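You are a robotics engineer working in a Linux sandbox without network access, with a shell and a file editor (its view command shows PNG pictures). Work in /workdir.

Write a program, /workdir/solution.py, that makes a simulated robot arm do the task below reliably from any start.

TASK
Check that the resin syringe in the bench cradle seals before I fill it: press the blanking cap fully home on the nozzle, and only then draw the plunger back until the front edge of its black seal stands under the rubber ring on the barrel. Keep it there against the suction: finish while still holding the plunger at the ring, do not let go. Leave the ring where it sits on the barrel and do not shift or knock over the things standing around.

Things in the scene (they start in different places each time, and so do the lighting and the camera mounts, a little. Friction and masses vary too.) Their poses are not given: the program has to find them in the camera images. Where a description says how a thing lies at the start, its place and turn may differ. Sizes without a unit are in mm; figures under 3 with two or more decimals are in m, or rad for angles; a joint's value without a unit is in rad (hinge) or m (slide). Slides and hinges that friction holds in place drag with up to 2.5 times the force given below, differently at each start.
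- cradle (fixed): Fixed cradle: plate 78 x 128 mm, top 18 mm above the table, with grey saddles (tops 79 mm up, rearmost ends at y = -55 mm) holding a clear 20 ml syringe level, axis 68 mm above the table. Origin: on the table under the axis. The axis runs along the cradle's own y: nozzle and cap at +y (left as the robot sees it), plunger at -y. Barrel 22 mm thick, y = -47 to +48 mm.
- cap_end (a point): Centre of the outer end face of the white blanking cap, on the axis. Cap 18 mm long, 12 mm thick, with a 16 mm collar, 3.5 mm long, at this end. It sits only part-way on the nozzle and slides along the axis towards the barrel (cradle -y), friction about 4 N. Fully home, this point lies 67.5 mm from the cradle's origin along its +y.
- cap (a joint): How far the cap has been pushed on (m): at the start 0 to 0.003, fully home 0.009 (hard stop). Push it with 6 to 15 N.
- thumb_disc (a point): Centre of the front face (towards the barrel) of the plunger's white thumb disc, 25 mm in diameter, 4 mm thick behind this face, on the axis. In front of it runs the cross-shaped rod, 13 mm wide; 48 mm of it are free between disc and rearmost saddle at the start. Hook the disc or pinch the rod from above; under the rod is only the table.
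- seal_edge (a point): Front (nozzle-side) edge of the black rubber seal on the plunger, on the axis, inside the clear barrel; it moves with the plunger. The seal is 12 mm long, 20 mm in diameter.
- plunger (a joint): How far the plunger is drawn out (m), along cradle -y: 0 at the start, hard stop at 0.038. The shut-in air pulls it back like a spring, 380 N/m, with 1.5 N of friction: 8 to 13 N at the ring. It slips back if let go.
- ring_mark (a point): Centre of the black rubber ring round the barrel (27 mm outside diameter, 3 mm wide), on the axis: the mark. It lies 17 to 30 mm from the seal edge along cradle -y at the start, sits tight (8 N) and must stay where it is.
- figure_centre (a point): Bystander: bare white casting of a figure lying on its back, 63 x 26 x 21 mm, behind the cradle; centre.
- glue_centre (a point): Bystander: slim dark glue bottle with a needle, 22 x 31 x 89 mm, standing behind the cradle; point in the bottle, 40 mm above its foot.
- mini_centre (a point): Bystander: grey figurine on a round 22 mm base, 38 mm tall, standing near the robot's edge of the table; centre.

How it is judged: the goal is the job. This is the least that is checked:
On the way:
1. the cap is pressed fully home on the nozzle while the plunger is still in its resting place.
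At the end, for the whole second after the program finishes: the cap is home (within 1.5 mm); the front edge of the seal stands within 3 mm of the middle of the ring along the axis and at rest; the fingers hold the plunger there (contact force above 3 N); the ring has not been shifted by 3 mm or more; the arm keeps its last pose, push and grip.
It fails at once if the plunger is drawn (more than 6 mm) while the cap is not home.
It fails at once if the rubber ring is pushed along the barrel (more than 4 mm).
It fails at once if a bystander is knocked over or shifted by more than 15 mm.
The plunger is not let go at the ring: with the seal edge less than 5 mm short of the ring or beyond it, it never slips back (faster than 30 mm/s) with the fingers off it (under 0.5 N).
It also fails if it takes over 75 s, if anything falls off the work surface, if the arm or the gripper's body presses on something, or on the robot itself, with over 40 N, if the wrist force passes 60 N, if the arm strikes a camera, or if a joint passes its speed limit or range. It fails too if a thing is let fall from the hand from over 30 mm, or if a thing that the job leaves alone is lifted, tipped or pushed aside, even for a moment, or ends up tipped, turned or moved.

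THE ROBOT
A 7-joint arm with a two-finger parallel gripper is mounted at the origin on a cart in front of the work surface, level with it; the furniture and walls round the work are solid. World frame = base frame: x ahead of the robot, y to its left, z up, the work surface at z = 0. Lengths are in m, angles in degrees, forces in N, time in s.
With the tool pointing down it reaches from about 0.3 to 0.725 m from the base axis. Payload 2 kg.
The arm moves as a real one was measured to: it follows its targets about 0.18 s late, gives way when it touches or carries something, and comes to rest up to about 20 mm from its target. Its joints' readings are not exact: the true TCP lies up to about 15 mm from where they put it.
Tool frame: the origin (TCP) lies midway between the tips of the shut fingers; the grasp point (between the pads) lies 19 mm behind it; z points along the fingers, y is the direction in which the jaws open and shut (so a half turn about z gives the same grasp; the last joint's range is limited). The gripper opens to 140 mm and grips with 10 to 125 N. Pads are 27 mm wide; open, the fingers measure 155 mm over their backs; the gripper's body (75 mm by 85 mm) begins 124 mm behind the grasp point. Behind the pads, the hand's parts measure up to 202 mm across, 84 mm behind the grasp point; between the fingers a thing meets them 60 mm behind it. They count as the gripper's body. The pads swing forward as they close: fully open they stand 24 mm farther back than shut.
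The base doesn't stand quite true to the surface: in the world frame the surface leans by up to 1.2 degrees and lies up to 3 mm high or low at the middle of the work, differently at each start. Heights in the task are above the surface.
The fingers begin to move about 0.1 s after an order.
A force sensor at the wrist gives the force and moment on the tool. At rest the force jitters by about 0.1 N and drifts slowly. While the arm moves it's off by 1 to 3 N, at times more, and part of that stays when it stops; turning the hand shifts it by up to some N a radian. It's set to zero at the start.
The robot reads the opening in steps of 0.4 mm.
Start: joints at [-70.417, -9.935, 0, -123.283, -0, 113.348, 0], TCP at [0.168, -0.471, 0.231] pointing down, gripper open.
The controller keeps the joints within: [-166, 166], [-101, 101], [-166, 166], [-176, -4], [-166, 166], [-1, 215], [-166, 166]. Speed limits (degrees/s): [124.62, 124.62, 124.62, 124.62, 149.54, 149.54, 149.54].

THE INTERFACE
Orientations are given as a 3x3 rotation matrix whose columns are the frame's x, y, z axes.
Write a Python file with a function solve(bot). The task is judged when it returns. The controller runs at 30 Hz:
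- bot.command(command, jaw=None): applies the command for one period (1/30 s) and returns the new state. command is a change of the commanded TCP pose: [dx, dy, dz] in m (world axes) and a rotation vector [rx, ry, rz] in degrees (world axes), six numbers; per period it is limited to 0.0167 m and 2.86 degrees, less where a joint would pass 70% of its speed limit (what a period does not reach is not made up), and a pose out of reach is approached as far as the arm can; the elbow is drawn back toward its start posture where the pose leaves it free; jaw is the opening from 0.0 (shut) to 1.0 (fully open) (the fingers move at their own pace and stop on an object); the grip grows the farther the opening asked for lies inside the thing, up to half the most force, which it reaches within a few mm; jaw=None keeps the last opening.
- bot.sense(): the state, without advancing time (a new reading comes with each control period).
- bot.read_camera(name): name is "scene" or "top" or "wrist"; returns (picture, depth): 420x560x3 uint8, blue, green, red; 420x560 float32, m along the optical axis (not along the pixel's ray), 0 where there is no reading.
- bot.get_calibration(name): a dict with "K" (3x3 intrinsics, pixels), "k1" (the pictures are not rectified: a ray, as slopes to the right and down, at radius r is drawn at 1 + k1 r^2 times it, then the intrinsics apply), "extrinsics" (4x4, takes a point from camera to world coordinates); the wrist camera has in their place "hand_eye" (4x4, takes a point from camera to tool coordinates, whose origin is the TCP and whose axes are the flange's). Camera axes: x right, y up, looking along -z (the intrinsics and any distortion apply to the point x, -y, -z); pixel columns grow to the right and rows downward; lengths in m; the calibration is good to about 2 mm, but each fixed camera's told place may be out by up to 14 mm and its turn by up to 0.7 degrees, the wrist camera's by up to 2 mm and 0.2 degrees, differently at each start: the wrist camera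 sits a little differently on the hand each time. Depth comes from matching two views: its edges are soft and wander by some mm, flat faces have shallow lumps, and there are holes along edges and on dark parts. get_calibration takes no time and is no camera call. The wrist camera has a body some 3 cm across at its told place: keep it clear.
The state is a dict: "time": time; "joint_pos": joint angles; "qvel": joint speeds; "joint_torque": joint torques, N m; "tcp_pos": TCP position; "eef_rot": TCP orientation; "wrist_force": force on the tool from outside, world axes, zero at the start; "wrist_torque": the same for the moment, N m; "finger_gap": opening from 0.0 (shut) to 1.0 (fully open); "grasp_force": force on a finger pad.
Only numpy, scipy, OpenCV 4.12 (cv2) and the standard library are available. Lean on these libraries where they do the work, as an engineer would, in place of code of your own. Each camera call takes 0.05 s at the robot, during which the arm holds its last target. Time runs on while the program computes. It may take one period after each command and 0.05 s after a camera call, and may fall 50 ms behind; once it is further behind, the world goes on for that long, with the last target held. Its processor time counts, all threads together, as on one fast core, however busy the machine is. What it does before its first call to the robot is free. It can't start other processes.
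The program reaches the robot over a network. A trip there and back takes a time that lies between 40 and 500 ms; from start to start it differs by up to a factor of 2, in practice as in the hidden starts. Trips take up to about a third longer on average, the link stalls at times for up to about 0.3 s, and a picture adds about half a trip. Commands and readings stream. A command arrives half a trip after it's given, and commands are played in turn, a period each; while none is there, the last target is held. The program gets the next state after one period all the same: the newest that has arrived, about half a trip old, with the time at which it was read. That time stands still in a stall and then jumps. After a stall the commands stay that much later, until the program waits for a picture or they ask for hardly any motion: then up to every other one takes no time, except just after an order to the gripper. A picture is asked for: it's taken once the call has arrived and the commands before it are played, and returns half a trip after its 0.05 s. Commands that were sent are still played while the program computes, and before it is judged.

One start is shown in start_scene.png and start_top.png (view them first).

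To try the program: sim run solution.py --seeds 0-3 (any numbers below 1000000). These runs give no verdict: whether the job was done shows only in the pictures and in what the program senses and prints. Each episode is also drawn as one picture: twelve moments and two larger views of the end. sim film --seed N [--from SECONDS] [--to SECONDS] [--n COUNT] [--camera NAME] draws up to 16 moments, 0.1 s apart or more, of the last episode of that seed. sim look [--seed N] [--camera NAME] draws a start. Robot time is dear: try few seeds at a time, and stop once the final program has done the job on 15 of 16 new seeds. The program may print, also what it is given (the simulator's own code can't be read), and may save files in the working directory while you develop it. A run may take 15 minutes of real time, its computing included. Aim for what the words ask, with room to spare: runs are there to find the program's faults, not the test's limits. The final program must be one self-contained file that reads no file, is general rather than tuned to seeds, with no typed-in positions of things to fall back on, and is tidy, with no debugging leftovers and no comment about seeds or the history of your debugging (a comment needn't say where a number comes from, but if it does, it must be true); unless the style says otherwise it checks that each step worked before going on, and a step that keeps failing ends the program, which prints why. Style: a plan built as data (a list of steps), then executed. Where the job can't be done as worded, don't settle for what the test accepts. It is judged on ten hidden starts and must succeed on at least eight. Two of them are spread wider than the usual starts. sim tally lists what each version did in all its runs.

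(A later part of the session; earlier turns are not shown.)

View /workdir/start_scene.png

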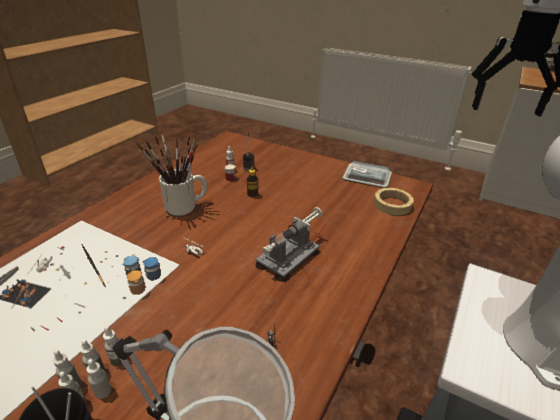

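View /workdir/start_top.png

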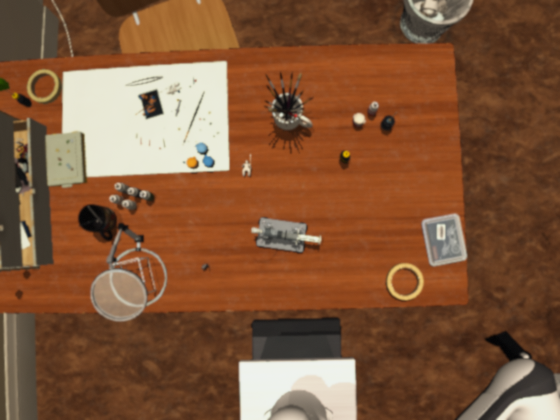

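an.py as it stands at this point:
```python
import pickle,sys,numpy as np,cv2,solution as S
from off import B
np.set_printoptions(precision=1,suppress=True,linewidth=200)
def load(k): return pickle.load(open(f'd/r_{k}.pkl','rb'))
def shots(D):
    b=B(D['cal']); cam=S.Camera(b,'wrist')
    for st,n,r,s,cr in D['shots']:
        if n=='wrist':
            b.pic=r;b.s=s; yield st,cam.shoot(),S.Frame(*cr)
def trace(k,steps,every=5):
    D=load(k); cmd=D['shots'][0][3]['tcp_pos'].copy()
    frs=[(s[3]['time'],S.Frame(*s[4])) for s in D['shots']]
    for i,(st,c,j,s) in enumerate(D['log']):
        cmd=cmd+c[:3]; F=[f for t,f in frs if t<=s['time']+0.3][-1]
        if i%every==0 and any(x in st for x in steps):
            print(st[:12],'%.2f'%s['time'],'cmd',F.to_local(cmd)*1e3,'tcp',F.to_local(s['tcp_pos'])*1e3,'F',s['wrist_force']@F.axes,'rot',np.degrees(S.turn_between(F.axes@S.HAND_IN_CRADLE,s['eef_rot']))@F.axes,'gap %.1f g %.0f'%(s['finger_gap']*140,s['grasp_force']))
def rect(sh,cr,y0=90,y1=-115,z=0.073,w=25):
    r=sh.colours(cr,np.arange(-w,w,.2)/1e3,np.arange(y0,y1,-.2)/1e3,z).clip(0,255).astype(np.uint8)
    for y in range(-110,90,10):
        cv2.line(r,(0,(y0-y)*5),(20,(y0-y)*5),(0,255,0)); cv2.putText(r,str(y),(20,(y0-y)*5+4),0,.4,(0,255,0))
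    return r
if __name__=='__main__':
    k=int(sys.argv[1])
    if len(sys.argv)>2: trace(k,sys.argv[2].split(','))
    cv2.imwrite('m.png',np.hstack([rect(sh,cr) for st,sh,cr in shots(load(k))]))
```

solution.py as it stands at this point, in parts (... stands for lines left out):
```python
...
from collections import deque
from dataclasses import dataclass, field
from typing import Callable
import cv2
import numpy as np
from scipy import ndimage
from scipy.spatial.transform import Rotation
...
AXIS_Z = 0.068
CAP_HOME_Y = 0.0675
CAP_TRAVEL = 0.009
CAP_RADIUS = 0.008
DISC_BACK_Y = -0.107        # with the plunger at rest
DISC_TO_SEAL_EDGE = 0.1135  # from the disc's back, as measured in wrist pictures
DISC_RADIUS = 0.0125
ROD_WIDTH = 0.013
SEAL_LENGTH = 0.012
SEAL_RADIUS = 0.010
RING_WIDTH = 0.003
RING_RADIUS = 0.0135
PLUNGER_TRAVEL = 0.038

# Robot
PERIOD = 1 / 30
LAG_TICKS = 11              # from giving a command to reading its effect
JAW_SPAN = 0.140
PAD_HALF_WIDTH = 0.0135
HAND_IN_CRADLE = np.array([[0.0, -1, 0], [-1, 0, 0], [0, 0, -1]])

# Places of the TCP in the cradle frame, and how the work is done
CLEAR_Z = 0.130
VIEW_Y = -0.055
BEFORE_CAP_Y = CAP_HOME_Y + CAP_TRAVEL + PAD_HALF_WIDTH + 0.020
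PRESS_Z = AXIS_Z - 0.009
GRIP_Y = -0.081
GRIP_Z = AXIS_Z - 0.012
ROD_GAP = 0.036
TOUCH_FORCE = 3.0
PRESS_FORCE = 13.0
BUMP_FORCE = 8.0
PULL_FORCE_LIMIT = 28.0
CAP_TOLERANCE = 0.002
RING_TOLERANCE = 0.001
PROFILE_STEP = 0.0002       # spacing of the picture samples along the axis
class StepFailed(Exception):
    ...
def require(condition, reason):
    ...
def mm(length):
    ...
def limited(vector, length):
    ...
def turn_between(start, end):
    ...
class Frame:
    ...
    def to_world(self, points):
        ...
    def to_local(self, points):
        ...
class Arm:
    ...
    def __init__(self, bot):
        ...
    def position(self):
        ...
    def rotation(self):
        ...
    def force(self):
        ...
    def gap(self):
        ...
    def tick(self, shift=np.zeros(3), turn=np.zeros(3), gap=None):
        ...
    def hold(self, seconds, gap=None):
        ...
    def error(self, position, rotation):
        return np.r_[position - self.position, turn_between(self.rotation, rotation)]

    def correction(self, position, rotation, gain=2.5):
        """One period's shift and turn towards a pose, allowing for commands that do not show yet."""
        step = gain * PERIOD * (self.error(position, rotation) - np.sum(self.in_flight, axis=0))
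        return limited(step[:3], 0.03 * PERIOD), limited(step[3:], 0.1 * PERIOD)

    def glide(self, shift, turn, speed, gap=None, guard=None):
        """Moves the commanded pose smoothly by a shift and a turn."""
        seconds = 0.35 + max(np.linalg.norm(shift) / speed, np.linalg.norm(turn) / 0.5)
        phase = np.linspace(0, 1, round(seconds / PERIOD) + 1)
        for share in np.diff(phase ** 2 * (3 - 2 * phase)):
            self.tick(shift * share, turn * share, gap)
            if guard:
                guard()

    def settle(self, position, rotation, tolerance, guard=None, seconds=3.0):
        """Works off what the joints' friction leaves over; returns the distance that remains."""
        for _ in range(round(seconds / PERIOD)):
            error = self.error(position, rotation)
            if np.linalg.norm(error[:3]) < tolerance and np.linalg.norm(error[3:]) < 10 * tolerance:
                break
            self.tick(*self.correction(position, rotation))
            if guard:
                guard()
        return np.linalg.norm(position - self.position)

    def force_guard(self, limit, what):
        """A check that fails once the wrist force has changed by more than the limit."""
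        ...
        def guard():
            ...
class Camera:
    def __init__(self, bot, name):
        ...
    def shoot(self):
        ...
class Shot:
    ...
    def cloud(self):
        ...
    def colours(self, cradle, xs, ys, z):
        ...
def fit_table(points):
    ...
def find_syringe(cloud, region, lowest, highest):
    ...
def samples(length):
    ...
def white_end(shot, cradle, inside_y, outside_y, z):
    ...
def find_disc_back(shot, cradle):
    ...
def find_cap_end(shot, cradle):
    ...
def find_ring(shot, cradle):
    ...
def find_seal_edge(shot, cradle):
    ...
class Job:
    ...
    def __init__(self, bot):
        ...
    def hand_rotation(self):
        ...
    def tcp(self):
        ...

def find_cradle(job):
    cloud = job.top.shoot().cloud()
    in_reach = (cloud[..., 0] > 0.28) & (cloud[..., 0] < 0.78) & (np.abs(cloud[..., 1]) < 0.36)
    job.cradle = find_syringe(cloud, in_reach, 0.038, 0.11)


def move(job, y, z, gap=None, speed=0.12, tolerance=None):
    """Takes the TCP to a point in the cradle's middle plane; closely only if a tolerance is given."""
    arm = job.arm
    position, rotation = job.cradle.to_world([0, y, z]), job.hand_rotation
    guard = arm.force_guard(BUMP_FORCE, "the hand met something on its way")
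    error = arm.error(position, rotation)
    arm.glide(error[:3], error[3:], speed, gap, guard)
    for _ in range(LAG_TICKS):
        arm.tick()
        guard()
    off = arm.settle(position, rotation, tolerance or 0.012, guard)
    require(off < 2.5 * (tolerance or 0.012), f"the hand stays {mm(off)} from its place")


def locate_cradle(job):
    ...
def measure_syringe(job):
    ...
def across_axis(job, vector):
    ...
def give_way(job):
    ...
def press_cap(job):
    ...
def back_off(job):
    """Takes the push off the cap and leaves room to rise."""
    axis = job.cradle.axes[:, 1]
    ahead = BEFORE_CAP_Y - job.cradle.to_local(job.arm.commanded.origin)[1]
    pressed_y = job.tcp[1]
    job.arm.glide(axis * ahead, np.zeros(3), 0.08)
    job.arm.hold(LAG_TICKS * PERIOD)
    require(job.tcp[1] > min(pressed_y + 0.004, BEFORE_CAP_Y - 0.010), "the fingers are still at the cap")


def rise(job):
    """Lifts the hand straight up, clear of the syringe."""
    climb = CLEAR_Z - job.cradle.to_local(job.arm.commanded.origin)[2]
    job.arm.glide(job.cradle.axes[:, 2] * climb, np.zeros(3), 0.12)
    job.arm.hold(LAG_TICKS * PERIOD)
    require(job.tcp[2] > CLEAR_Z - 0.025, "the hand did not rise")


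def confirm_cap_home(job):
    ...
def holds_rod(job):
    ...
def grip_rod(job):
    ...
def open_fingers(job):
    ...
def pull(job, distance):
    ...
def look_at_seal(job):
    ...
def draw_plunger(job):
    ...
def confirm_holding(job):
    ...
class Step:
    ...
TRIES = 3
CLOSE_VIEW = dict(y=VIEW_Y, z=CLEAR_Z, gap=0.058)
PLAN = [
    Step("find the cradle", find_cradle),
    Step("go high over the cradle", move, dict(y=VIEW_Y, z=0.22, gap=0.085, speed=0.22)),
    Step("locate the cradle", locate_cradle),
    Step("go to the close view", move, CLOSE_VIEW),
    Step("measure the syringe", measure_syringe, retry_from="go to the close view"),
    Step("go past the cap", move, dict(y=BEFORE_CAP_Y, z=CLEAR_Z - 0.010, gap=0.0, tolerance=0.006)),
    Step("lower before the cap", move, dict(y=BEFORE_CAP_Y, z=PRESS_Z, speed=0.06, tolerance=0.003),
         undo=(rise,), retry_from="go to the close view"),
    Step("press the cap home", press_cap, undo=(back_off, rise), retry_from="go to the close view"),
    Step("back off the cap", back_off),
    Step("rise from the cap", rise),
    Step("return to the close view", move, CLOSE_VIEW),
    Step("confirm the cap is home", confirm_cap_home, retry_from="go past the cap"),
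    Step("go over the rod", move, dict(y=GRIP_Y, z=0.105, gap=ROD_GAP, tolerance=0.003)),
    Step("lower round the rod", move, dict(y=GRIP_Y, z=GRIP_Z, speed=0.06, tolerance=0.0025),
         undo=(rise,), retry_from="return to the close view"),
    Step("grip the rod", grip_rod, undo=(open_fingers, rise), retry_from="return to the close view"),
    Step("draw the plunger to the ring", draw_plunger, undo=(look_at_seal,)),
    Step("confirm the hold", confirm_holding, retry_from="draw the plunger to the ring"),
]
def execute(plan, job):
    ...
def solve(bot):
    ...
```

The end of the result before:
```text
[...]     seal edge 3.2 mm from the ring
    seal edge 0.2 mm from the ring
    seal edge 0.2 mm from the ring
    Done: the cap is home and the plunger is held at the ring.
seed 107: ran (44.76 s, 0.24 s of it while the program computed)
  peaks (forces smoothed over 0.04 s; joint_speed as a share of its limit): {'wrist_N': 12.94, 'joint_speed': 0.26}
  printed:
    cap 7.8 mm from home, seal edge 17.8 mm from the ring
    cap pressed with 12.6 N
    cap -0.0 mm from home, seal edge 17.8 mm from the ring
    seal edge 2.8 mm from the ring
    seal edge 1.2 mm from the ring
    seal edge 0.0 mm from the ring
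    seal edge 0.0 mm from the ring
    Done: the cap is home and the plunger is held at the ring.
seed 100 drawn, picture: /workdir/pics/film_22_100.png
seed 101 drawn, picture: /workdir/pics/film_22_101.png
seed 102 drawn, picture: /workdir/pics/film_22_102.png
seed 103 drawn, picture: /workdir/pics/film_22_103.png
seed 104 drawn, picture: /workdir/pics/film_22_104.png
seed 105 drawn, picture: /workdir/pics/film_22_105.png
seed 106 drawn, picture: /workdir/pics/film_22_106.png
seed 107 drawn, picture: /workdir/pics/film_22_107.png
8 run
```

```bash
cd /workdir; cat solution.py wrap.py > dev.py; sim run dev.py --seeds 103 | grep -v drawn; python3 - <<'E'
from an import *
for k in range(1,12):
    D=load(k); F=S.Frame(*D['shots'][2][4])
    L=[s for st,c,j,s in D['log'] if st.startswith('rise')]; Bk=[s for st,c,j,s in D['log'] if st.startswith('back')]
    print(k,F.to_local(Bk[-1]['tcp_pos'])*1e3,F.to_local(L[-1]['tcp_pos'])*1e3)
trace(11,['back','rise','return'],3)
E
```

```text
seed 103: ran (39.19 s, 0.29 s of it while the program computed)
  peaks (forces smoothed over 0.04 s; joint_speed as a share of its limit): {'wrist_N': 12.91, 'joint_speed': 0.23}
  printed:
    cap 7.1 mm from home, seal edge 18.2 mm from the ring
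    cap pressed with 12.5 N
    cap 0.4 mm from home, seal edge 18.2 mm from the ring
    seal edge 3.0 mm from the ring
    seal edge 0.4 mm from the ring
    seal edge 0.4 mm from the ring
    Done: the cap is home and the plunger is held at the ring.
    log 11 [0.0, 0.3, 3.2, 4.2, 5.6, 6.7, 9.5, 12.7, 16.8, 18.1, 19.5, 22.6, 23.8, 24.8, 28.1, 29.5, 36.3]
1 run
1 [ -4.8 110.8  62.4] [  1.6 112.2 123.9]
2 [ -8.4 104.2  70.1] [ -2.5 110.1 117.2]
3 [ -0.  110.3  58.2] [  3.5 109.9 120.2]
4 [ -2.6 102.2  63.6] [  2.9 110.1 115.3]
5 [ -3.8 102.9  59. ] [  1.9 109.7 116.9]
6 [ -5.8 106.8  56.6] [ -0.  109.3 122.7]
7 [ -6.3 113.3  59.7] [  0.5 112.5 123.9]
8 [ -4.1 109.4  54.1] [  3.  112.1 119. ]
9 [ -4.6 110.   56.6] [  2.8 112.6 124. ]
10 [  5.4 112.1  59.4] [  7.3 110.7 122.3]
11 [  4.8 103.6  58.7] [  7.4 106.7 106.5]
back off the 16.85 cmd [ 5.4 58.5 62. ] tcp [ 2.  87.2 58.3] F [-0.8 12.8  1. ] rot [0.2 0.1 0.5] gap -0.0 g 6
back off the 16.93 cmd [ 5.4 60.9 62. ] tcp [ 2.  87.2 58.3] F [-0.4 12.8  0.7] rot [0.2 0.1 0.5] gap -0.0 g 6
back off the 17.05 cmd [ 5.4 65.5 62. ] tcp [ 2.  87.2 58.3] F [-0.6 12.7  0.7] rot [0.2 0.1 0.5] gap -0.0 g 6
back off the 17.14 cmd [ 5.4 71.8 62. ] tcp [ 2.  87.2 58.3] F [-0.5 12.8  0.6] rot [0.2 0.1 0.5] gap -0.0 g 6
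back off the 17.24 cmd [ 5.4 79.1 62. ] tcp [ 2.  87.2 58.3] F [-0.5 12.8  0.7] rot [0.2 0.1 0.5] gap -0.0 g 6
back off the 17.35 cmd [ 5.4 86.8 62. ] tcp [ 2.  87.2 58.3] F [-0.3 12.6  0.7] rot [0.2 0.1 0.5] gap -0.0 g 6
back off the 17.44 cmd [ 5.4 94.3 62. ] tcp [ 2.  87.2 58.3] F [-0.4 12.2  0.5] rot [0.2 0.1 0.5] gap -0.0 g 6
back off the 17.52 cmd [  5.4 101.   62. ] tcp [ 2.  87.3 58.3] F [-0.3 10.   0.1] rot [0.2 0.1 0.5] gap -0.0 g 5
back off the 17.62 cmd [  5.4 106.2  62. ] tcp [ 2.  87.5 58.3] F [-0.9  5.5 -0.5] rot [0.2 0.1 0.5] gap -0.0 g 3
back off the 17.74 cmd [  5.4 109.4  62. ] tcp [ 2.1 87.7 58.3] F [-0.9  0.7 -0.5] rot [0.2 0.1 0.5] gap 0.0 g 0
back off the 17.84 cmd [  5.4 110.   62. ] tcp [ 2.3 88.7 58.4] F [-0.2 -0.5  0. ] rot [0.2 0.1 0.4] gap 0.0 g 0
back off the 17.93 cmd [  5.4 110.   62. ] tcp [ 2.8 91.7 58.4] F [-0.1 -0.3 -0.3] rot [0.1 0.1 0.4] gap 0.0 g 0
back off the 18.01 cmd [  5.4 110.   62. ] tcp [ 3.5 95.6 58.5] F [ 0.1 -0.4 -0.2] rot [0.1 0.1 0.4] gap 0.0 g 0
back off the 18.14 cmd [  5.4 110.   62. ] tcp [  4.7 103.2  58.7] F [-0.1  0.3 -0.2] rot [0.  0.1 0.4] gap 0.0 g 0
rise from th 18.15 cmd [  5.4 110.   63. ] tcp [  4.8 103.6  58.7] F [-0.2  0.2 -0.2] rot [0.  0.1 0.4] gap 0.0 g 0
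rise from th 18.15 cmd [  5.4 110.   67.7] tcp [  4.8 103.6  58.7] F [-0.2  0.2 -0.2] rot [0.  0.1 0.4] gap 0.0 g 0
rise from th 18.44 cmd [  5.4 110.   75.5] tcp [  5.4 108.1  58.8] F [ 0.2 -0.4 -0.1] rot [0.  0.1 0.5] gap 0.0 g 0
rise from th 18.54 cmd [  5.4 110.   85.2] tcp [  5.4 108.1  58.8] F [ 0.  -0.2  0. ] rot [0.  0.1 0.5] gap 0.0 g 0
rise from th 18.64 cmd [  5.4 110.   96. ] tcp [  5.4 108.1  58.8] F [-0.1 -0.3 -0.1] rot [0.  0.1 0.5] gap 0.0 g 0
rise from th 18.73 cmd [  5.4 110.  106.7] tcp [  5.4 108.1  58.8] F [-0.2 -0.3 -0.1] rot [0.  0.1 0.5] gap 0.0 g 0
rise from th 18.84 cmd [  5.4 110.  116.5] tcp [  5.4 108.1  58.8] F [ 0.  -0.4  0.1] rot [0.  0.1 0.5] gap 0.0 g 0
rise from th 18.95 cmd [  5.4 110.  124.3] tcp [  5.6 108.1  59.2] F [-0.1 -0.1 -0.6] rot [0.  0.  0.5] gap 0.0 g 0
rise from th 19.03 cmd [  5.4 110.  129. ] tcp [  5.4 108.   61.5] F [-0.6 -0.1 -1.2] rot [-0.   0.1  0.5] gap 0.0 g 0
rise from th 19.13 cmd [  5.4 110.  130. ] tcp [  5.5 107.7  67.9] F [ 0.3 -0.3 -0.8] rot [-0.1  0.2  0.5] gap 0.0 g 0
rise from th 19.25 cmd [  5.4 110.  130. ] tcp [  6.3 107.3  79.6] F [ 0.   0.3 -0.4] rot [-0.2  0.2  0.5] gap 0.0 g 0
rise from th 19.33 cmd [  5.4 110.  130. ] tcp [  6.9 107.   89.4] F [ 0.5  0.6 -0.3] rot [-0.2  0.2  0.5] gap 0.0 g 0
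rise from th 19.45 cmd [  5.4 110.  130. ] tcp [  7.4 106.7 102.9] F [-0.3  0.2  0.3] rot [-0.4  0.1  0.6] gap 0.0 g 0
return to th 19.54 cmd [  5.4 109.3 130.1] tcp [  7.5 106.6 112.1] F [-0.5 -0.3  0.7] rot [-0.4 -0.   0.6] gap 0.0 g 0
return to th 19.64 cmd [  5.2 105.7 130.6] tcp [  7.5 106.4 119.6] F [-0.   0.2  0.4] rot [-0.5 -0.2  0.6] gap 0.0 g 0
return to th 19.74 cmd [  5.   99.3 131.5] tcp [  7.4 106.4 123.5] F [ 0.1 -0.1  0.4] rot [-0.6 -0.3  0.6] gap 0.0 g 0
return to th 19.84 cmd [  4.6  90.7 132.8] tcp [  7.2 106.5 124.4] F [0.  0.1 0.2] rot [-0.6 -0.3  0.6] gap 0.0 g 0
return to th 19.94 cmd [  4.1  80.2 134.3] tcp [  7.  106.6 124.3] F [ 0.2  0.2 -0.2] rot [-0.6 -0.2  0.6] gap 0.0 g 0
return to th 20.05 cmd [  3.5  68.1 136.1] tcp [  7.  106.7 124.3] F [ 0.1  0.1 -0.2] rot [-0.6 -0.2  0.6] gap 0.0 g 0
return to th 20.14 cmd [  2.9  54.9 138. ] tcp [  6.9 106.7 124.3] F [ 0.1  0.2 -0.3] rot [-0.6 -0.2  0.6] gap 20.3 g 0
return to th 20.24 cmd [  2.3  41.  140. ] tcp [  6.8 105.8 124.3] F [ 0.1  0.3 -0.4] rot [-0.5 -0.2  0.5] gap 45.2 g 0
return to th 20.34 cmd [  1.6  26.8 142.1] tcp [  6.4 103.1 124.3] F [ 0.3  0.6 -0.7] rot [-0.4 -0.2  0.1] gap 57.8 g 0
return to th 20.44 cmd [  1.   12.6 144.2] tcp [  6.1  98.3 124.8] F [ 0.5  0.3 -0.3] rot [-0.2 -0.2 -0.4] gap 57.8 g 0
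return to th 20.55 cmd [  0.3  -1.1 146.2] tcp [  5.9  90.3 126.3] F [-0.1  0.2 -0.3] rot [-0.  -0.3 -0.6] gap 57.8 g 0
return to th 20.62 cmd [ -0.3 -13.9 148. ] tcp [  5.7  83.5 127.5] F [ 0.2  0.9 -0.1] rot [ 0.  -0.3 -0.6] gap 57.8 g 0
return to th 20.75 cmd [ -0.8 -25.5 149.7] tcp [  4.9  66.7 130.7] F [ 0.4  0.4 -0.4] rot [ 0.1 -0.4 -0.8] gap 57.8 g 0
return to th 20.81 cmd [ -1.3 -35.4 151.2] tcp [  4.4  58.6 132.3] F [ 0.1  0.2 -0.1] rot [ 0.1 -0.5 -0.8] gap 57.8 g 0
return to th 20.92 cmd [ -1.6 -43.4 152.3] tcp [  3.2  43.1 135.6] F [ 0.1  0.1 -0.2] rot [ 0.1 -0.6 -0.9] gap 57.8 g 0
return to th 21.05 cmd [ -1.9 -48.8 153.1] tcp [  1.6  24.2 139.9] F [-0.3 -0.1 -0.3] rot [ 0.1 -0.8 -1. ] gap 57.8 g 0
return to th 21.13 cmd [ -2.  -51.5 153.5] tcp [  0.8  12.8 142.3] F [-0.  -0.   0.1] rot [ 0.1 -0.9 -1.1] gap 57.8 g 0
return to th 21.23 cmd [ -2.  -51.7 153.5] tcp [  0.1  -0.4 144.6] F [ 0.5  0.1 -0.3] rot [ 0.1 -1.  -1.1] gap 57.8 g 0
return to th 21.34 cmd [ -2.  -51.7 153.5] tcp [ -0.4 -13.7 146.5] F [ 0.2  0.  -0.1] rot [ 0.2 -1.  -1.2] gap 57.8 g 0
return to th 21.44 cmd [ -2.  -51.7 153.5] tcp [ -0.8 -24.7 147.9] F [ 0.2 -0.4  0.1] rot [ 0.2 -1.  -1.2] gap 57.8 g 0
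return to th 21.55 cmd [ -2.  -51.7 153.5] tcp [ -1.  -34.7 149.1] F [0.5 0.  0. ] rot [ 0.1 -1.  -1.2] gap 57.8 g 0
return to th 21.65 cmd [ -1.9 -53.7 151.3] tcp [ -1.1 -41.7 149.9] F [-0.2 -0.3  0.3] rot [ 0.1 -0.9 -1.2] gap 57.8 g 0
return to th 21.74 cmd [ -1.7 -55.1 148.7] tcp [ -1.1 -45.9 150.2] F [-0.1 -0.3 -0.3] rot [ 0.  -0.9 -1.2] gap 57.8 g 0
return to th 21.82 cmd [ -1.6 -56.  145.8] tcp [ -1.1 -47.9 150.3] F [-0.1  0.  -0.3] rot [ 0.  -0.8 -1.2] gap 57.8 g 0
return to th 21.95 cmd [ -1.4 -56.5 143. ] tcp [ -1.  -48.6 150.1] F [-0.2  0.1 -0.2] rot [ 0.  -0.8 -1.2] gap 57.8 g 0
return to th 22.05 cmd [ -1.3 -57.2 140.5] tcp [ -1.1 -48.8 150. ] F [-0.1  0.4 -0.2] rot [ 0.  -0.8 -1.2] gap 57.8 g 0
return to th 22.13 cmd [ -1.1 -58.  138. ] tcp [ -1.3 -49.  150. ] F [-0.1  0.3  0.1] rot [ 0.  -0.8 -1.2] gap 57.8 g 0
return to th 22.23 cmd [ -0.9 -58.8 135.4] tcp [ -1.7 -49.7 149.6] F [-0.2  0.2  0.3] rot [ 0.  -0.7 -1.1] gap 57.8 g 0
return to th 22.32 cmd [ -0.6 -59.3 133. ] tcp [ -2.3 -50.9 148.2] F [-0.6  0.3 -0. ] rot [ 0.  -0.5 -0.9] gap 57.8 g 0
return to th 22.44 cmd [ -0.2 -59.6 130.9] tcp [ -3.4 -52.2 145.4] F [-0.2  0.4  0.4] rot [ 0.1 -0.2 -0.7] gap 57.8 g 0
return to th 22.52 cmd [  0.5 -59.8 129.4] tcp [ -4.2 -52.6 143.3] F [ 0.4 -0.   0.2] rot [ 0.2  0.1 -0.6] gap 57.8 g 0
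```

```bash
cd /workdir; python3 - <<'E'
s=open('solution.py').read()
def rep(a,b,n=1):
    global s
    assert s.count(a)==n,a
    s=s.replace(a,b)
rep('''        """Moves the commanded pose smoothly by a shift and a turn."""''','''        """Moves the commanded pose smoothly by a shift and a turn, and waits for the arm to follow."""''')
rep('''            self.tick(shift * share, turn * share, gap)
            if guard:
                guard()
''','''            self.tick(shift * share, turn * share, gap)
            guard()
        self.come_to_rest(guard)

    def come_to_rest(self, guard):
        """Waits until readings spread over some time agree; a stalled link only repeats an old one."""
        earlier = self.state
        for count in range(round(2.0 / PERIOD)):
            self.tick()
            guard()
            elapsed = self.state["time"] - earlier["time"]
            if elapsed > 0.09:
                speed = np.linalg.norm(self.position - earlier["tcp_pos"]) / elapsed
                if count >= LAG_TICKS and speed < 0.008:
                    return
                earlier = self.state
''')
rep("gap=None, guard=None):","gap=None, guard=lambda: None):")
rep("tolerance, guard=None, seconds=3.0","tolerance, guard, seconds=3.0")
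rep('''            if guard:
                guard()
''','''            guard()
''')
rep('''    for _ in range(LAG_TICKS):
        arm.tick()
        guard()
''','')
rep("    job.arm.hold(LAG_TICKS * PERIOD)\n","",2)
rep("speed=0.12, tolerance=None","speed=0.12, tolerance=0.012")
rep("middle plane; closely only if a tolerance is given.","middle plane.")
rep("tolerance or 0.012, guard","tolerance, guard")
rep("2.5 * (tolerance or 0.012)","2.5 * tolerance")
rep("# from giving a command to reading its effect","# usual time from giving a command to reading its effect")
open('solution.py','w').write(s)
E
sed -n '/^class Arm/,/-- cameras/p' solution.py; sim run solution.py --seeds 200-207 | grep -v drawn
```

```text
class Arm:
    """Keeps the commanded pose and steers it until the measured pose is the wanted one."""

    def __init__(self, bot):
        self.bot = bot
        self.state = bot.sense()
        self.commanded = Frame(self.position.copy(), self.rotation.copy())
        self.in_flight = deque([np.zeros(6)] * LAG_TICKS, maxlen=LAG_TICKS)

    @property
    def position(self):
        return self.state["tcp_pos"]

    @property
    def rotation(self):
        return self.state["eef_rot"]

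    @property
    def force(self):
        return self.state["wrist_force"]

    @property
    def gap(self):
        return self.state["finger_gap"] * JAW_SPAN

    def tick(self, shift=np.zeros(3), turn=np.zeros(3), gap=None):
        jaw = None if gap is None else gap / JAW_SPAN
        self.state = self.bot.command(np.r_[shift, np.degrees(turn)], jaw)
        self.commanded = Frame(self.commanded.origin + shift,
                               Rotation.from_rotvec(turn).as_matrix() @ self.commanded.axes)
        self.in_flight.append(np.r_[shift, turn])

    def hold(self, seconds, gap=None):
        """Stands still; returns the mean wrist force over the last third of a second."""
        forces = []
        for _ in range(round(seconds / PERIOD)):
            self.tick(gap=gap)
            forces.append(self.force)
        return np.mean(forces[-10:], axis=0)

    def error(self, position, rotation):
        return np.r_[position - self.position, turn_between(self.rotation, rotation)]

    def correction(self, position, rotation, gain=2.5):
        """One period's shift and turn towards a pose, allowing for commands that do not show yet."""
        step = gain * PERIOD * (self.error(position, rotation) - np.sum(self.in_flight, axis=0))
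        return limited(step[:3], 0.03 * PERIOD), limited(step[3:], 0.1 * PERIOD)

    def glide(self, shift, turn, speed, gap=None, guard=lambda: None):
        """Moves the commanded pose smoothly by a shift and a turn, and waits for the arm to follow."""
        seconds = 0.35 + max(np.linalg.norm(shift) / speed, np.linalg.norm(turn) / 0.5)
        phase = np.linspace(0, 1, round(seconds / PERIOD) + 1)
        for share in np.diff(phase ** 2 * (3 - 2 * phase)):
            self.tick(shift * share, turn * share, gap)
            guard()
        self.come_to_rest(guard)

    def come_to_rest(self, guard):
        """Waits until readings spread over some time agree; a stalled link only repeats an old one."""
        earlier = self.state
        for count in range(round(2.0 / PERIOD)):
            self.tick()
            guard()
            elapsed = self.state["time"] - earlier["time"]
            if elapsed > 0.09:
                speed = np.linalg.norm(self.position - earlier["tcp_pos"]) / elapsed
                if count >= LAG_TICKS and speed < 0.008:
                    return
                earlier = self.state

    def settle(self, position, rotation, tolerance, guard, seconds=3.0):
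        """Works off what the joints' friction leaves over; returns the distance that remains."""
        for _ in range(round(seconds / PERIOD)):
            error = self.error(position, rotation)
            if np.linalg.norm(error[:3]) < tolerance and np.linalg.norm(error[3:]) < 10 * tolerance:
                break
            self.tick(*self.correction(position, rotation))
            guard()
        return np.linalg.norm(position - self.position)

    def force_guard(self, limit, what):
        """A check that fails once the wrist force has changed by more than the limit."""
        unloaded = self.force.copy()

        def guard():
            change = np.linalg.norm(self.force - unloaded)
            require(change < limit, f"{what} ({change:.0f} N)")
        return guard


# ---------------------------------------------------------------- cameras
seed 200: ran (39.9 s, 0.28 s of it while the program computed)
  peaks (forces smoothed over 0.04 s; joint_speed as a share of its limit): {'wrist_N': 12.34, 'joint_speed': 0.32}
  printed:
    cap 7.6 mm from home, seal edge 24.0 mm from the ring
    cap pressed with 12.2 N
    cap 0.5 mm from home, seal edge 24.0 mm from the ring
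    seal edge 3.8 mm from the ring
    seal edge 0.0 mm from the ring
    seal edge 0.0 mm from the ring
    Done: the cap is home and the plunger is held at the ring.
seed 201: ran (42.74 s, 0.42 s of it while the program computed)
  peaks (forces smoothed over 0.04 s; joint_speed as a share of its limit): {'wrist_N': 13.02, 'joint_speed': 0.27}
  printed:
    cap 7.2 mm from home, seal edge 23.8 mm from the ring
    cap pressed with 12.5 N
    cap 0.0 mm from home, seal edge 23.8 mm from the ring
    seal edge 3.0 mm from the ring
    seal edge 0.2 mm from the ring
    seal edge 0.2 mm from the ring
    Done: the cap is home and the plunger is held at the ring.
seed 202: ran (42.8 s, 0.28 s of it while the program computed)
  peaks (forces smoothed over 0.04 s; joint_speed as a share of its limit): {'wrist_N': 12.24, 'joint_speed': 0.27}
  printed:
    cap 8.3 mm from home, seal edge 22.6 mm from the ring
    cap pressed with 12.2 N
    cap 0.3 mm from home, seal edge 22.4 mm from the ring
    seal edge 3.6 mm from the ring
    seal edge 0.0 mm from the ring
    seal edge 0.2 mm from the ring
    Done: the cap is home and the plunger is held at the ring.
seed 203: ran (45.23 s, 0.37 s of it while the program computed)
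  peaks (forces smoothed over 0.04 s; joint_speed as a share of its limit): {'wrist_N': 14.14, 'joint_speed': 0.32}
  printed:
    cap 8.2 mm from home, seal edge 28.2 mm from the ring
    cap pressed with 13.0 N
    cap 0.2 mm from home, seal edge 27.8 mm from the ring
    seal edge 4.0 mm from the ring
    seal edge 0.0 mm from the ring
    seal edge 0.0 mm from the ring
    Done: the cap is home and the plunger is held at the ring.
seed 204: ran (41.68 s, 0.1 s of it while the program computed)
  peaks (forces smoothed over 0.04 s; joint_speed as a share of its limit): {'wrist_N': 13.49, 'joint_speed': 0.33}
  printed:
    cap 9.2 mm from home, seal edge 19.6 mm from the ring
    cap pressed with 12.9 N
    cap 0.2 mm from home, seal edge 19.6 mm from the ring
    seal edge 3.8 mm from the ring
    seal edge 0.2 mm from the ring
    seal edge 0.2 mm from the ring
    Done: the cap is home and the plunger is held at the ring.
seed 205: ran (43.44 s, 0.14 s of it while the program computed)
  peaks (forces smoothed over 0.04 s; joint_speed as a share of its limit): {'wrist_N': 11.79, 'joint_speed': 0.32}
  printed:
    cap 8.0 mm from home, seal edge 19.0 mm from the ring
    cap pressed with 12.2 N
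    cap 0.4 mm from home, seal edge 18.8 mm from the ring
    seal edge 3.4 mm from the ring
    seal edge 0.6 mm from the ring
    seal edge 0.6 mm from the ring
    Done: the cap is home and the plunger is held at the ring.
seed 206: ran (46.52 s, 0.12 s of it while the program computed)
  peaks (forces smoothed over 0.04 s; joint_speed as a share of its limit): {'wrist_N': 13.9, 'joint_speed': 0.31}
  printed:
    cap 6.2 mm from home, seal edge 18.2 mm from the ring
    cap pressed with 12.9 N
    cap -0.0 mm from home, seal edge 18.2 mm from the ring
    seal edge 3.0 mm from the ring
    seal edge 1.0 mm from the ring
    seal edge 0.0 mm from the ring
    seal edge 0.0 mm from the ring
    Done: the cap is home and the plunger is held at the ring.
seed 207: ran (40.61 s, 0.13 s of it while the program computed)
  peaks (forces smoothed over 0.04 s; joint_speed as a share of its limit): {'wrist_N': 12.4, 'joint_speed': 0.28}
  printed:
    cap 6.4 mm from home, seal edge 22.8 mm from the ring
    cap pressed with 12.2 N
    cap 0.1 mm from home, seal edge 22.6 mm from the ring
    seal edge 3.8 mm from the ring
    seal edge 0.4 mm from the ring
    seal edge 0.4 mm from the ring
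    Done: the cap is home and the plunger is held at the ring.
8 run
```

```bash
cd /workdir; sim run solution.py --seeds 208-215 | grep -v drawn; sim tally; python3 - <<'E'
import cv2,glob,numpy as np,os
W=[];T=[]
for s in range(200,216):
    im=cv2.imread(max(glob.glob(f'pics/film_*_{s}.png'),key=os.path.getmtime))
    w=cv2.resize(im[675:1000,235:385],None,fx=1.5,fy=1.5); cv2.putText(w,str(s),(2,20),0,.7,(0,255,0),2); W.append(w)
    a=im[0:225,0:300][50:190,60:230]; b=im[450:675,900:1200][50:190,60:230]
    T.append(cv2.resize(np.hstack([a,b]),None,fx=1.4,fy=1.4))
cv2.imwrite('m.png',np.vstack([np.hstack(W[:8]),np.hstack(W[8:])]))
cv2.imwrite('m2.png',np.vstack([np.hstack(T[i:i+4]) for i in range(0,16,4)]))
E
```

View /workdir/m.png

View /workdir/m2.png

```text
seed 208: ran (45.93 s, 0.22 s of it while the program computed)
  peaks (forces smoothed over 0.04 s; joint_speed as a share of its limit): {'wrist_N': 13.08, 'joint_speed': 0.29}
  printed:
    cap 6.6 mm from home, seal edge 27.2 mm from the ring
    cap pressed with 12.7 N
    cap 0.4 mm from home, seal edge 27.0 mm from the ring
    seal edge 4.4 mm from the ring
    seal edge 0.2 mm from the ring
    seal edge 0.2 mm from the ring
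    Done: the cap is home and the plunger is held at the ring.
seed 209: ran (43.31 s, 0.22 s of it while the program computed)
  peaks (forces smoothed over 0.04 s; joint_speed as a share of its limit): {'wrist_N': 13.93, 'joint_speed': 0.37}
  printed:
    cap 8.6 mm from home, seal edge 26.6 mm from the ring
    cap pressed with 13.0 N
    cap 0.2 mm from home, seal edge 26.4 mm from the ring
    seal edge 3.8 mm from the ring
    seal edge 0.2 mm from the ring
    seal edge 0.2 mm from the ring
    Done: the cap is home and the plunger is held at the ring.
seed 210: ran (40.9 s, 0.13 s of it while the program computed)
  peaks (forces smoothed over 0.04 s; joint_speed as a share of its limit): {'wrist_N': 12.42, 'joint_speed': 0.28}
  printed:
    cap 9.5 mm from home, seal edge 24.2 mm from the ring
    cap pressed with 12.1 N
    cap 0.5 mm from home, seal edge 24.0 mm from the ring
    seal edge 4.0 mm from the ring
    seal edge 0.2 mm from the ring
    seal edge 0.2 mm from the ring
    Done: the cap is home and the plunger is held at the ring.
seed 211: ran (42.26 s, 0.17 s of it while the program computed)
  peaks (forces smoothed over 0.04 s; joint_speed as a share of its limit): {'wrist_N': 13.8, 'joint_speed': 0.27}
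  printed:
    cap 8.3 mm from home, seal edge 29.8 mm from the ring
    cap pressed with 12.9 N
    cap 0.4 mm from home, seal edge 29.8 mm from the ring
    seal edge 3.4 mm from the ring
    seal edge 0.0 mm from the ring
    seal edge 0.0 mm from the ring
    Done: the cap is home and the plunger is held at the ring.
seed 212: ran (42.6 s, 0.17 s of it while the program computed)
  peaks (forces smoothed over 0.04 s; joint_speed as a share of its limit): {'wrist_N': 13.13, 'joint_speed': 0.25}
  printed:
    cap 8.4 mm from home, seal edge 19.0 mm from the ring
    cap pressed with 12.5 N
    cap 0.3 mm from home, seal edge 18.8 mm from the ring
    seal edge 3.2 mm from the ring
    seal edge 0.2 mm from the ring
    seal edge 0.2 mm from the ring
    Done: the cap is home and the plunger is held at the ring.
seed 213: ran (47.43 s, 0.12 s of it while the program computed)
  peaks (forces smoothed over 0.04 s; joint_speed as a share of its limit): {'wrist_N': 13.33, 'joint_speed': 0.3}
  printed:
    cap 8.2 mm from home, seal edge 27.6 mm from the ring
    cap pressed with 12.9 N
    cap 0.4 mm from home, seal edge 27.6 mm from the ring
    seal edge 4.2 mm from the ring
    seal edge 0.2 mm from the ring
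    seal edge 0.2 mm from the ring
    Done: the cap is home and the plunger is held at the ring.
seed 214: ran (44.28 s, 0.06 s of it while the program computed)
  peaks (forces smoothed over 0.04 s; joint_speed as a share of its limit): {'wrist_N': 12.19, 'joint_speed': 0.23}
  printed:
    cap 7.7 mm from home, seal edge 27.6 mm from the ring
    cap pressed with 12.1 N
    cap 0.0 mm from home, seal edge 27.6 mm from the ring
    seal edge 3.6 mm from the ring
    seal edge 0.2 mm from the ring
    seal edge 0.2 mm from the ring
    Done: the cap is home and the plunger is held at the ring.
seed 215: ran (43.04 s, 0.11 s of it while the program computed)
  peaks (forces smoothed over 0.04 s; joint_speed as a share of its limit): {'wrist_N': 13.83, 'joint_speed': 0.25}
  printed:
    cap 7.6 mm from home, seal edge 18.0 mm from the ring
    cap pressed with 12.9 N
    cap 0.3 mm from home, seal edge 17.8 mm from the ring
    seal edge 2.6 mm from the ring
    seal edge 0.8 mm from the ring
    seal edge 1.0 mm from the ring
    Done: the cap is home and the plunger is held at the ring.
8 run
version 1, p0.py: 1 runs, on seeds 1; peak wrist force 0 N, highest fall 0 mm, largest shift of a thing to be left alone 0 mm
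version 2, p1.py: 2 runs, on seeds 1-2; peak wrist force 1 N, highest fall 0 mm, largest shift of a thing to be left alone 0 mm
version 3, dev.py: 1 runs, on seeds 1; peak wrist force 12 N, highest fall 0 mm, largest shift of a thing to be left alone 0 mm
version 4, dev.py: 4 runs, on seeds 2-5; peak wrist force 16 N, highest fall 0 mm, largest shift of a thing to be left alone 0 mm
version 5, dev.py: 6 runs, on seeds 10-15; peak wrist force 14 N, highest fall 0 mm, largest shift of a thing to be left alone 0 mm
version 6, solution.py: 8 runs, on seeds 100-107; peak wrist force 14 N, highest fall 0 mm, largest shift of a thing to be left alone 0 mm
version 7, dev.py: 1 runs, on seeds 103; peak wrist force 13 N, highest fall 0 mm, largest shift of a thing to be left alone 0 mm
version 8, solution.py as it stands: 16 runs, on seeds 200-215; peak wrist force 14 N, highest fall 0 mm, largest shift of a thing to be left alone 0 mm
```

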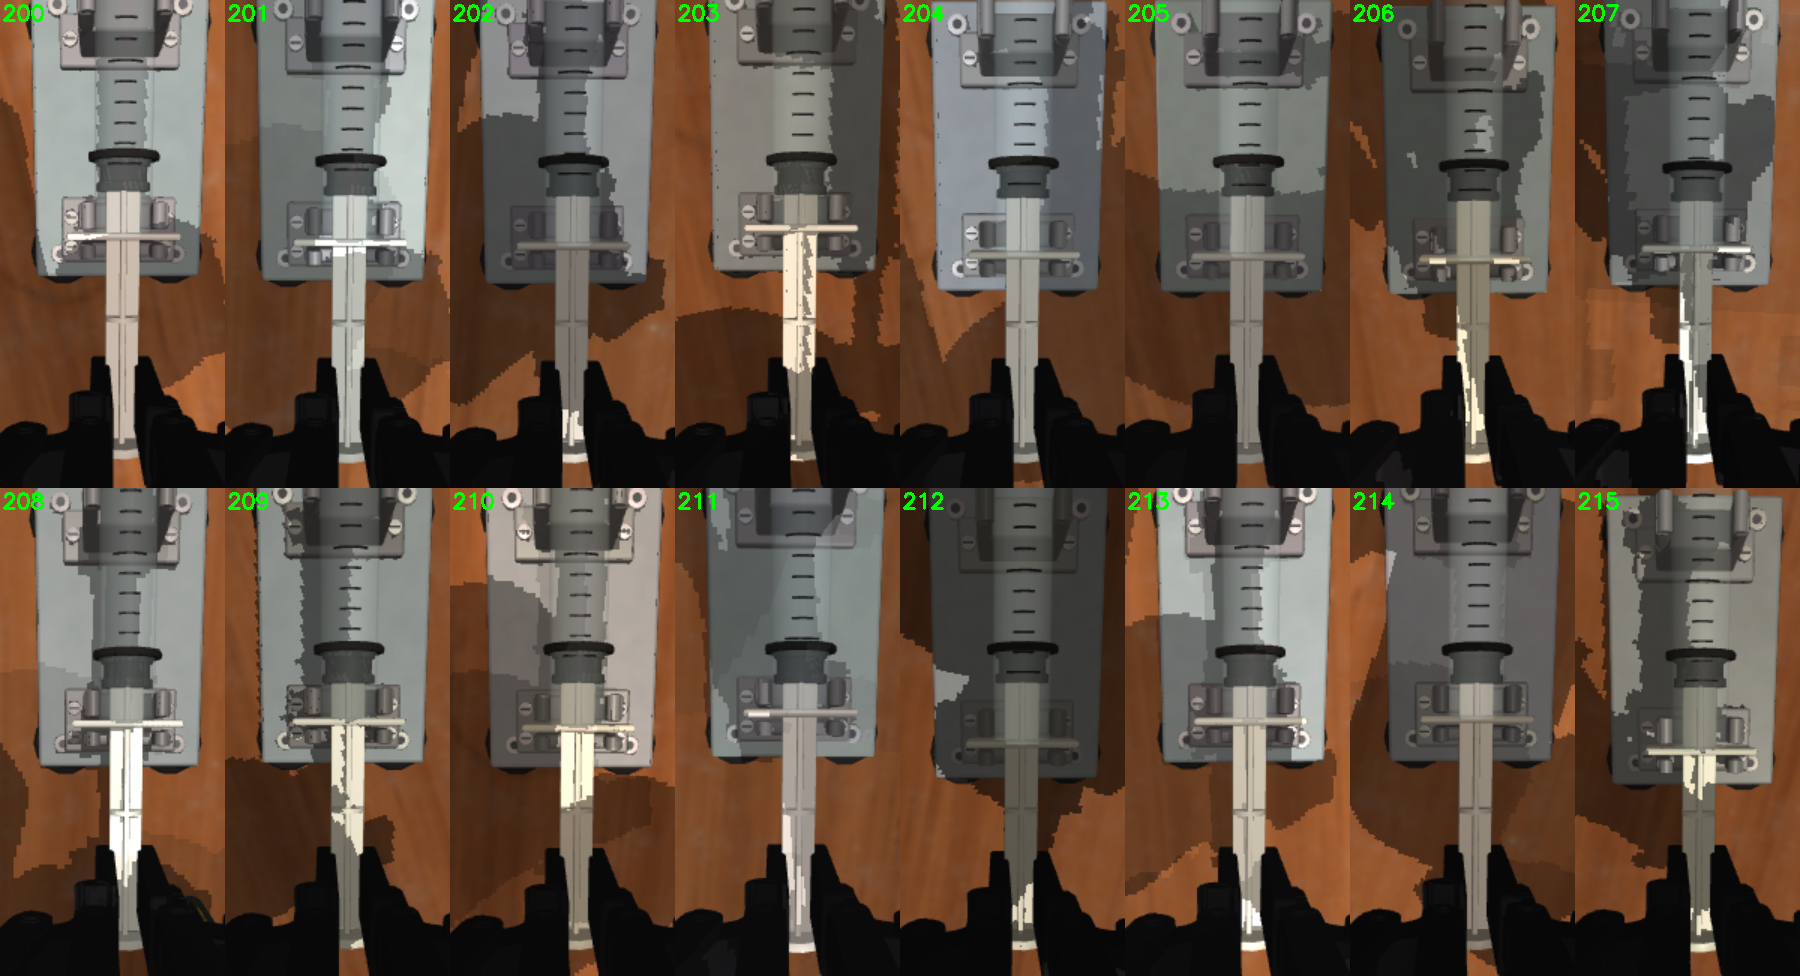

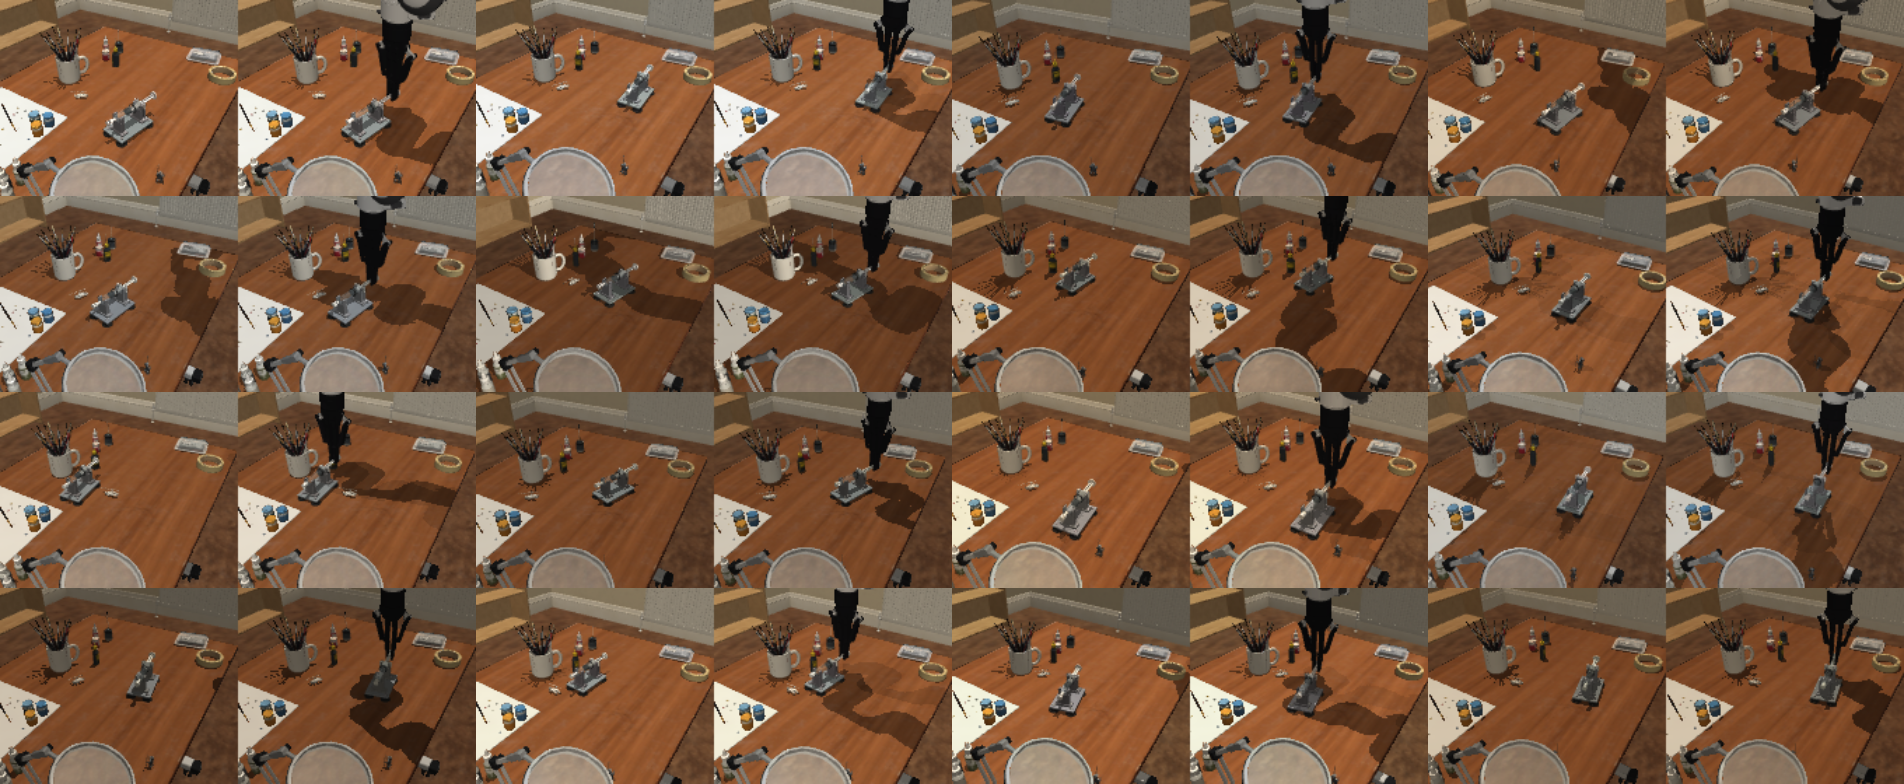

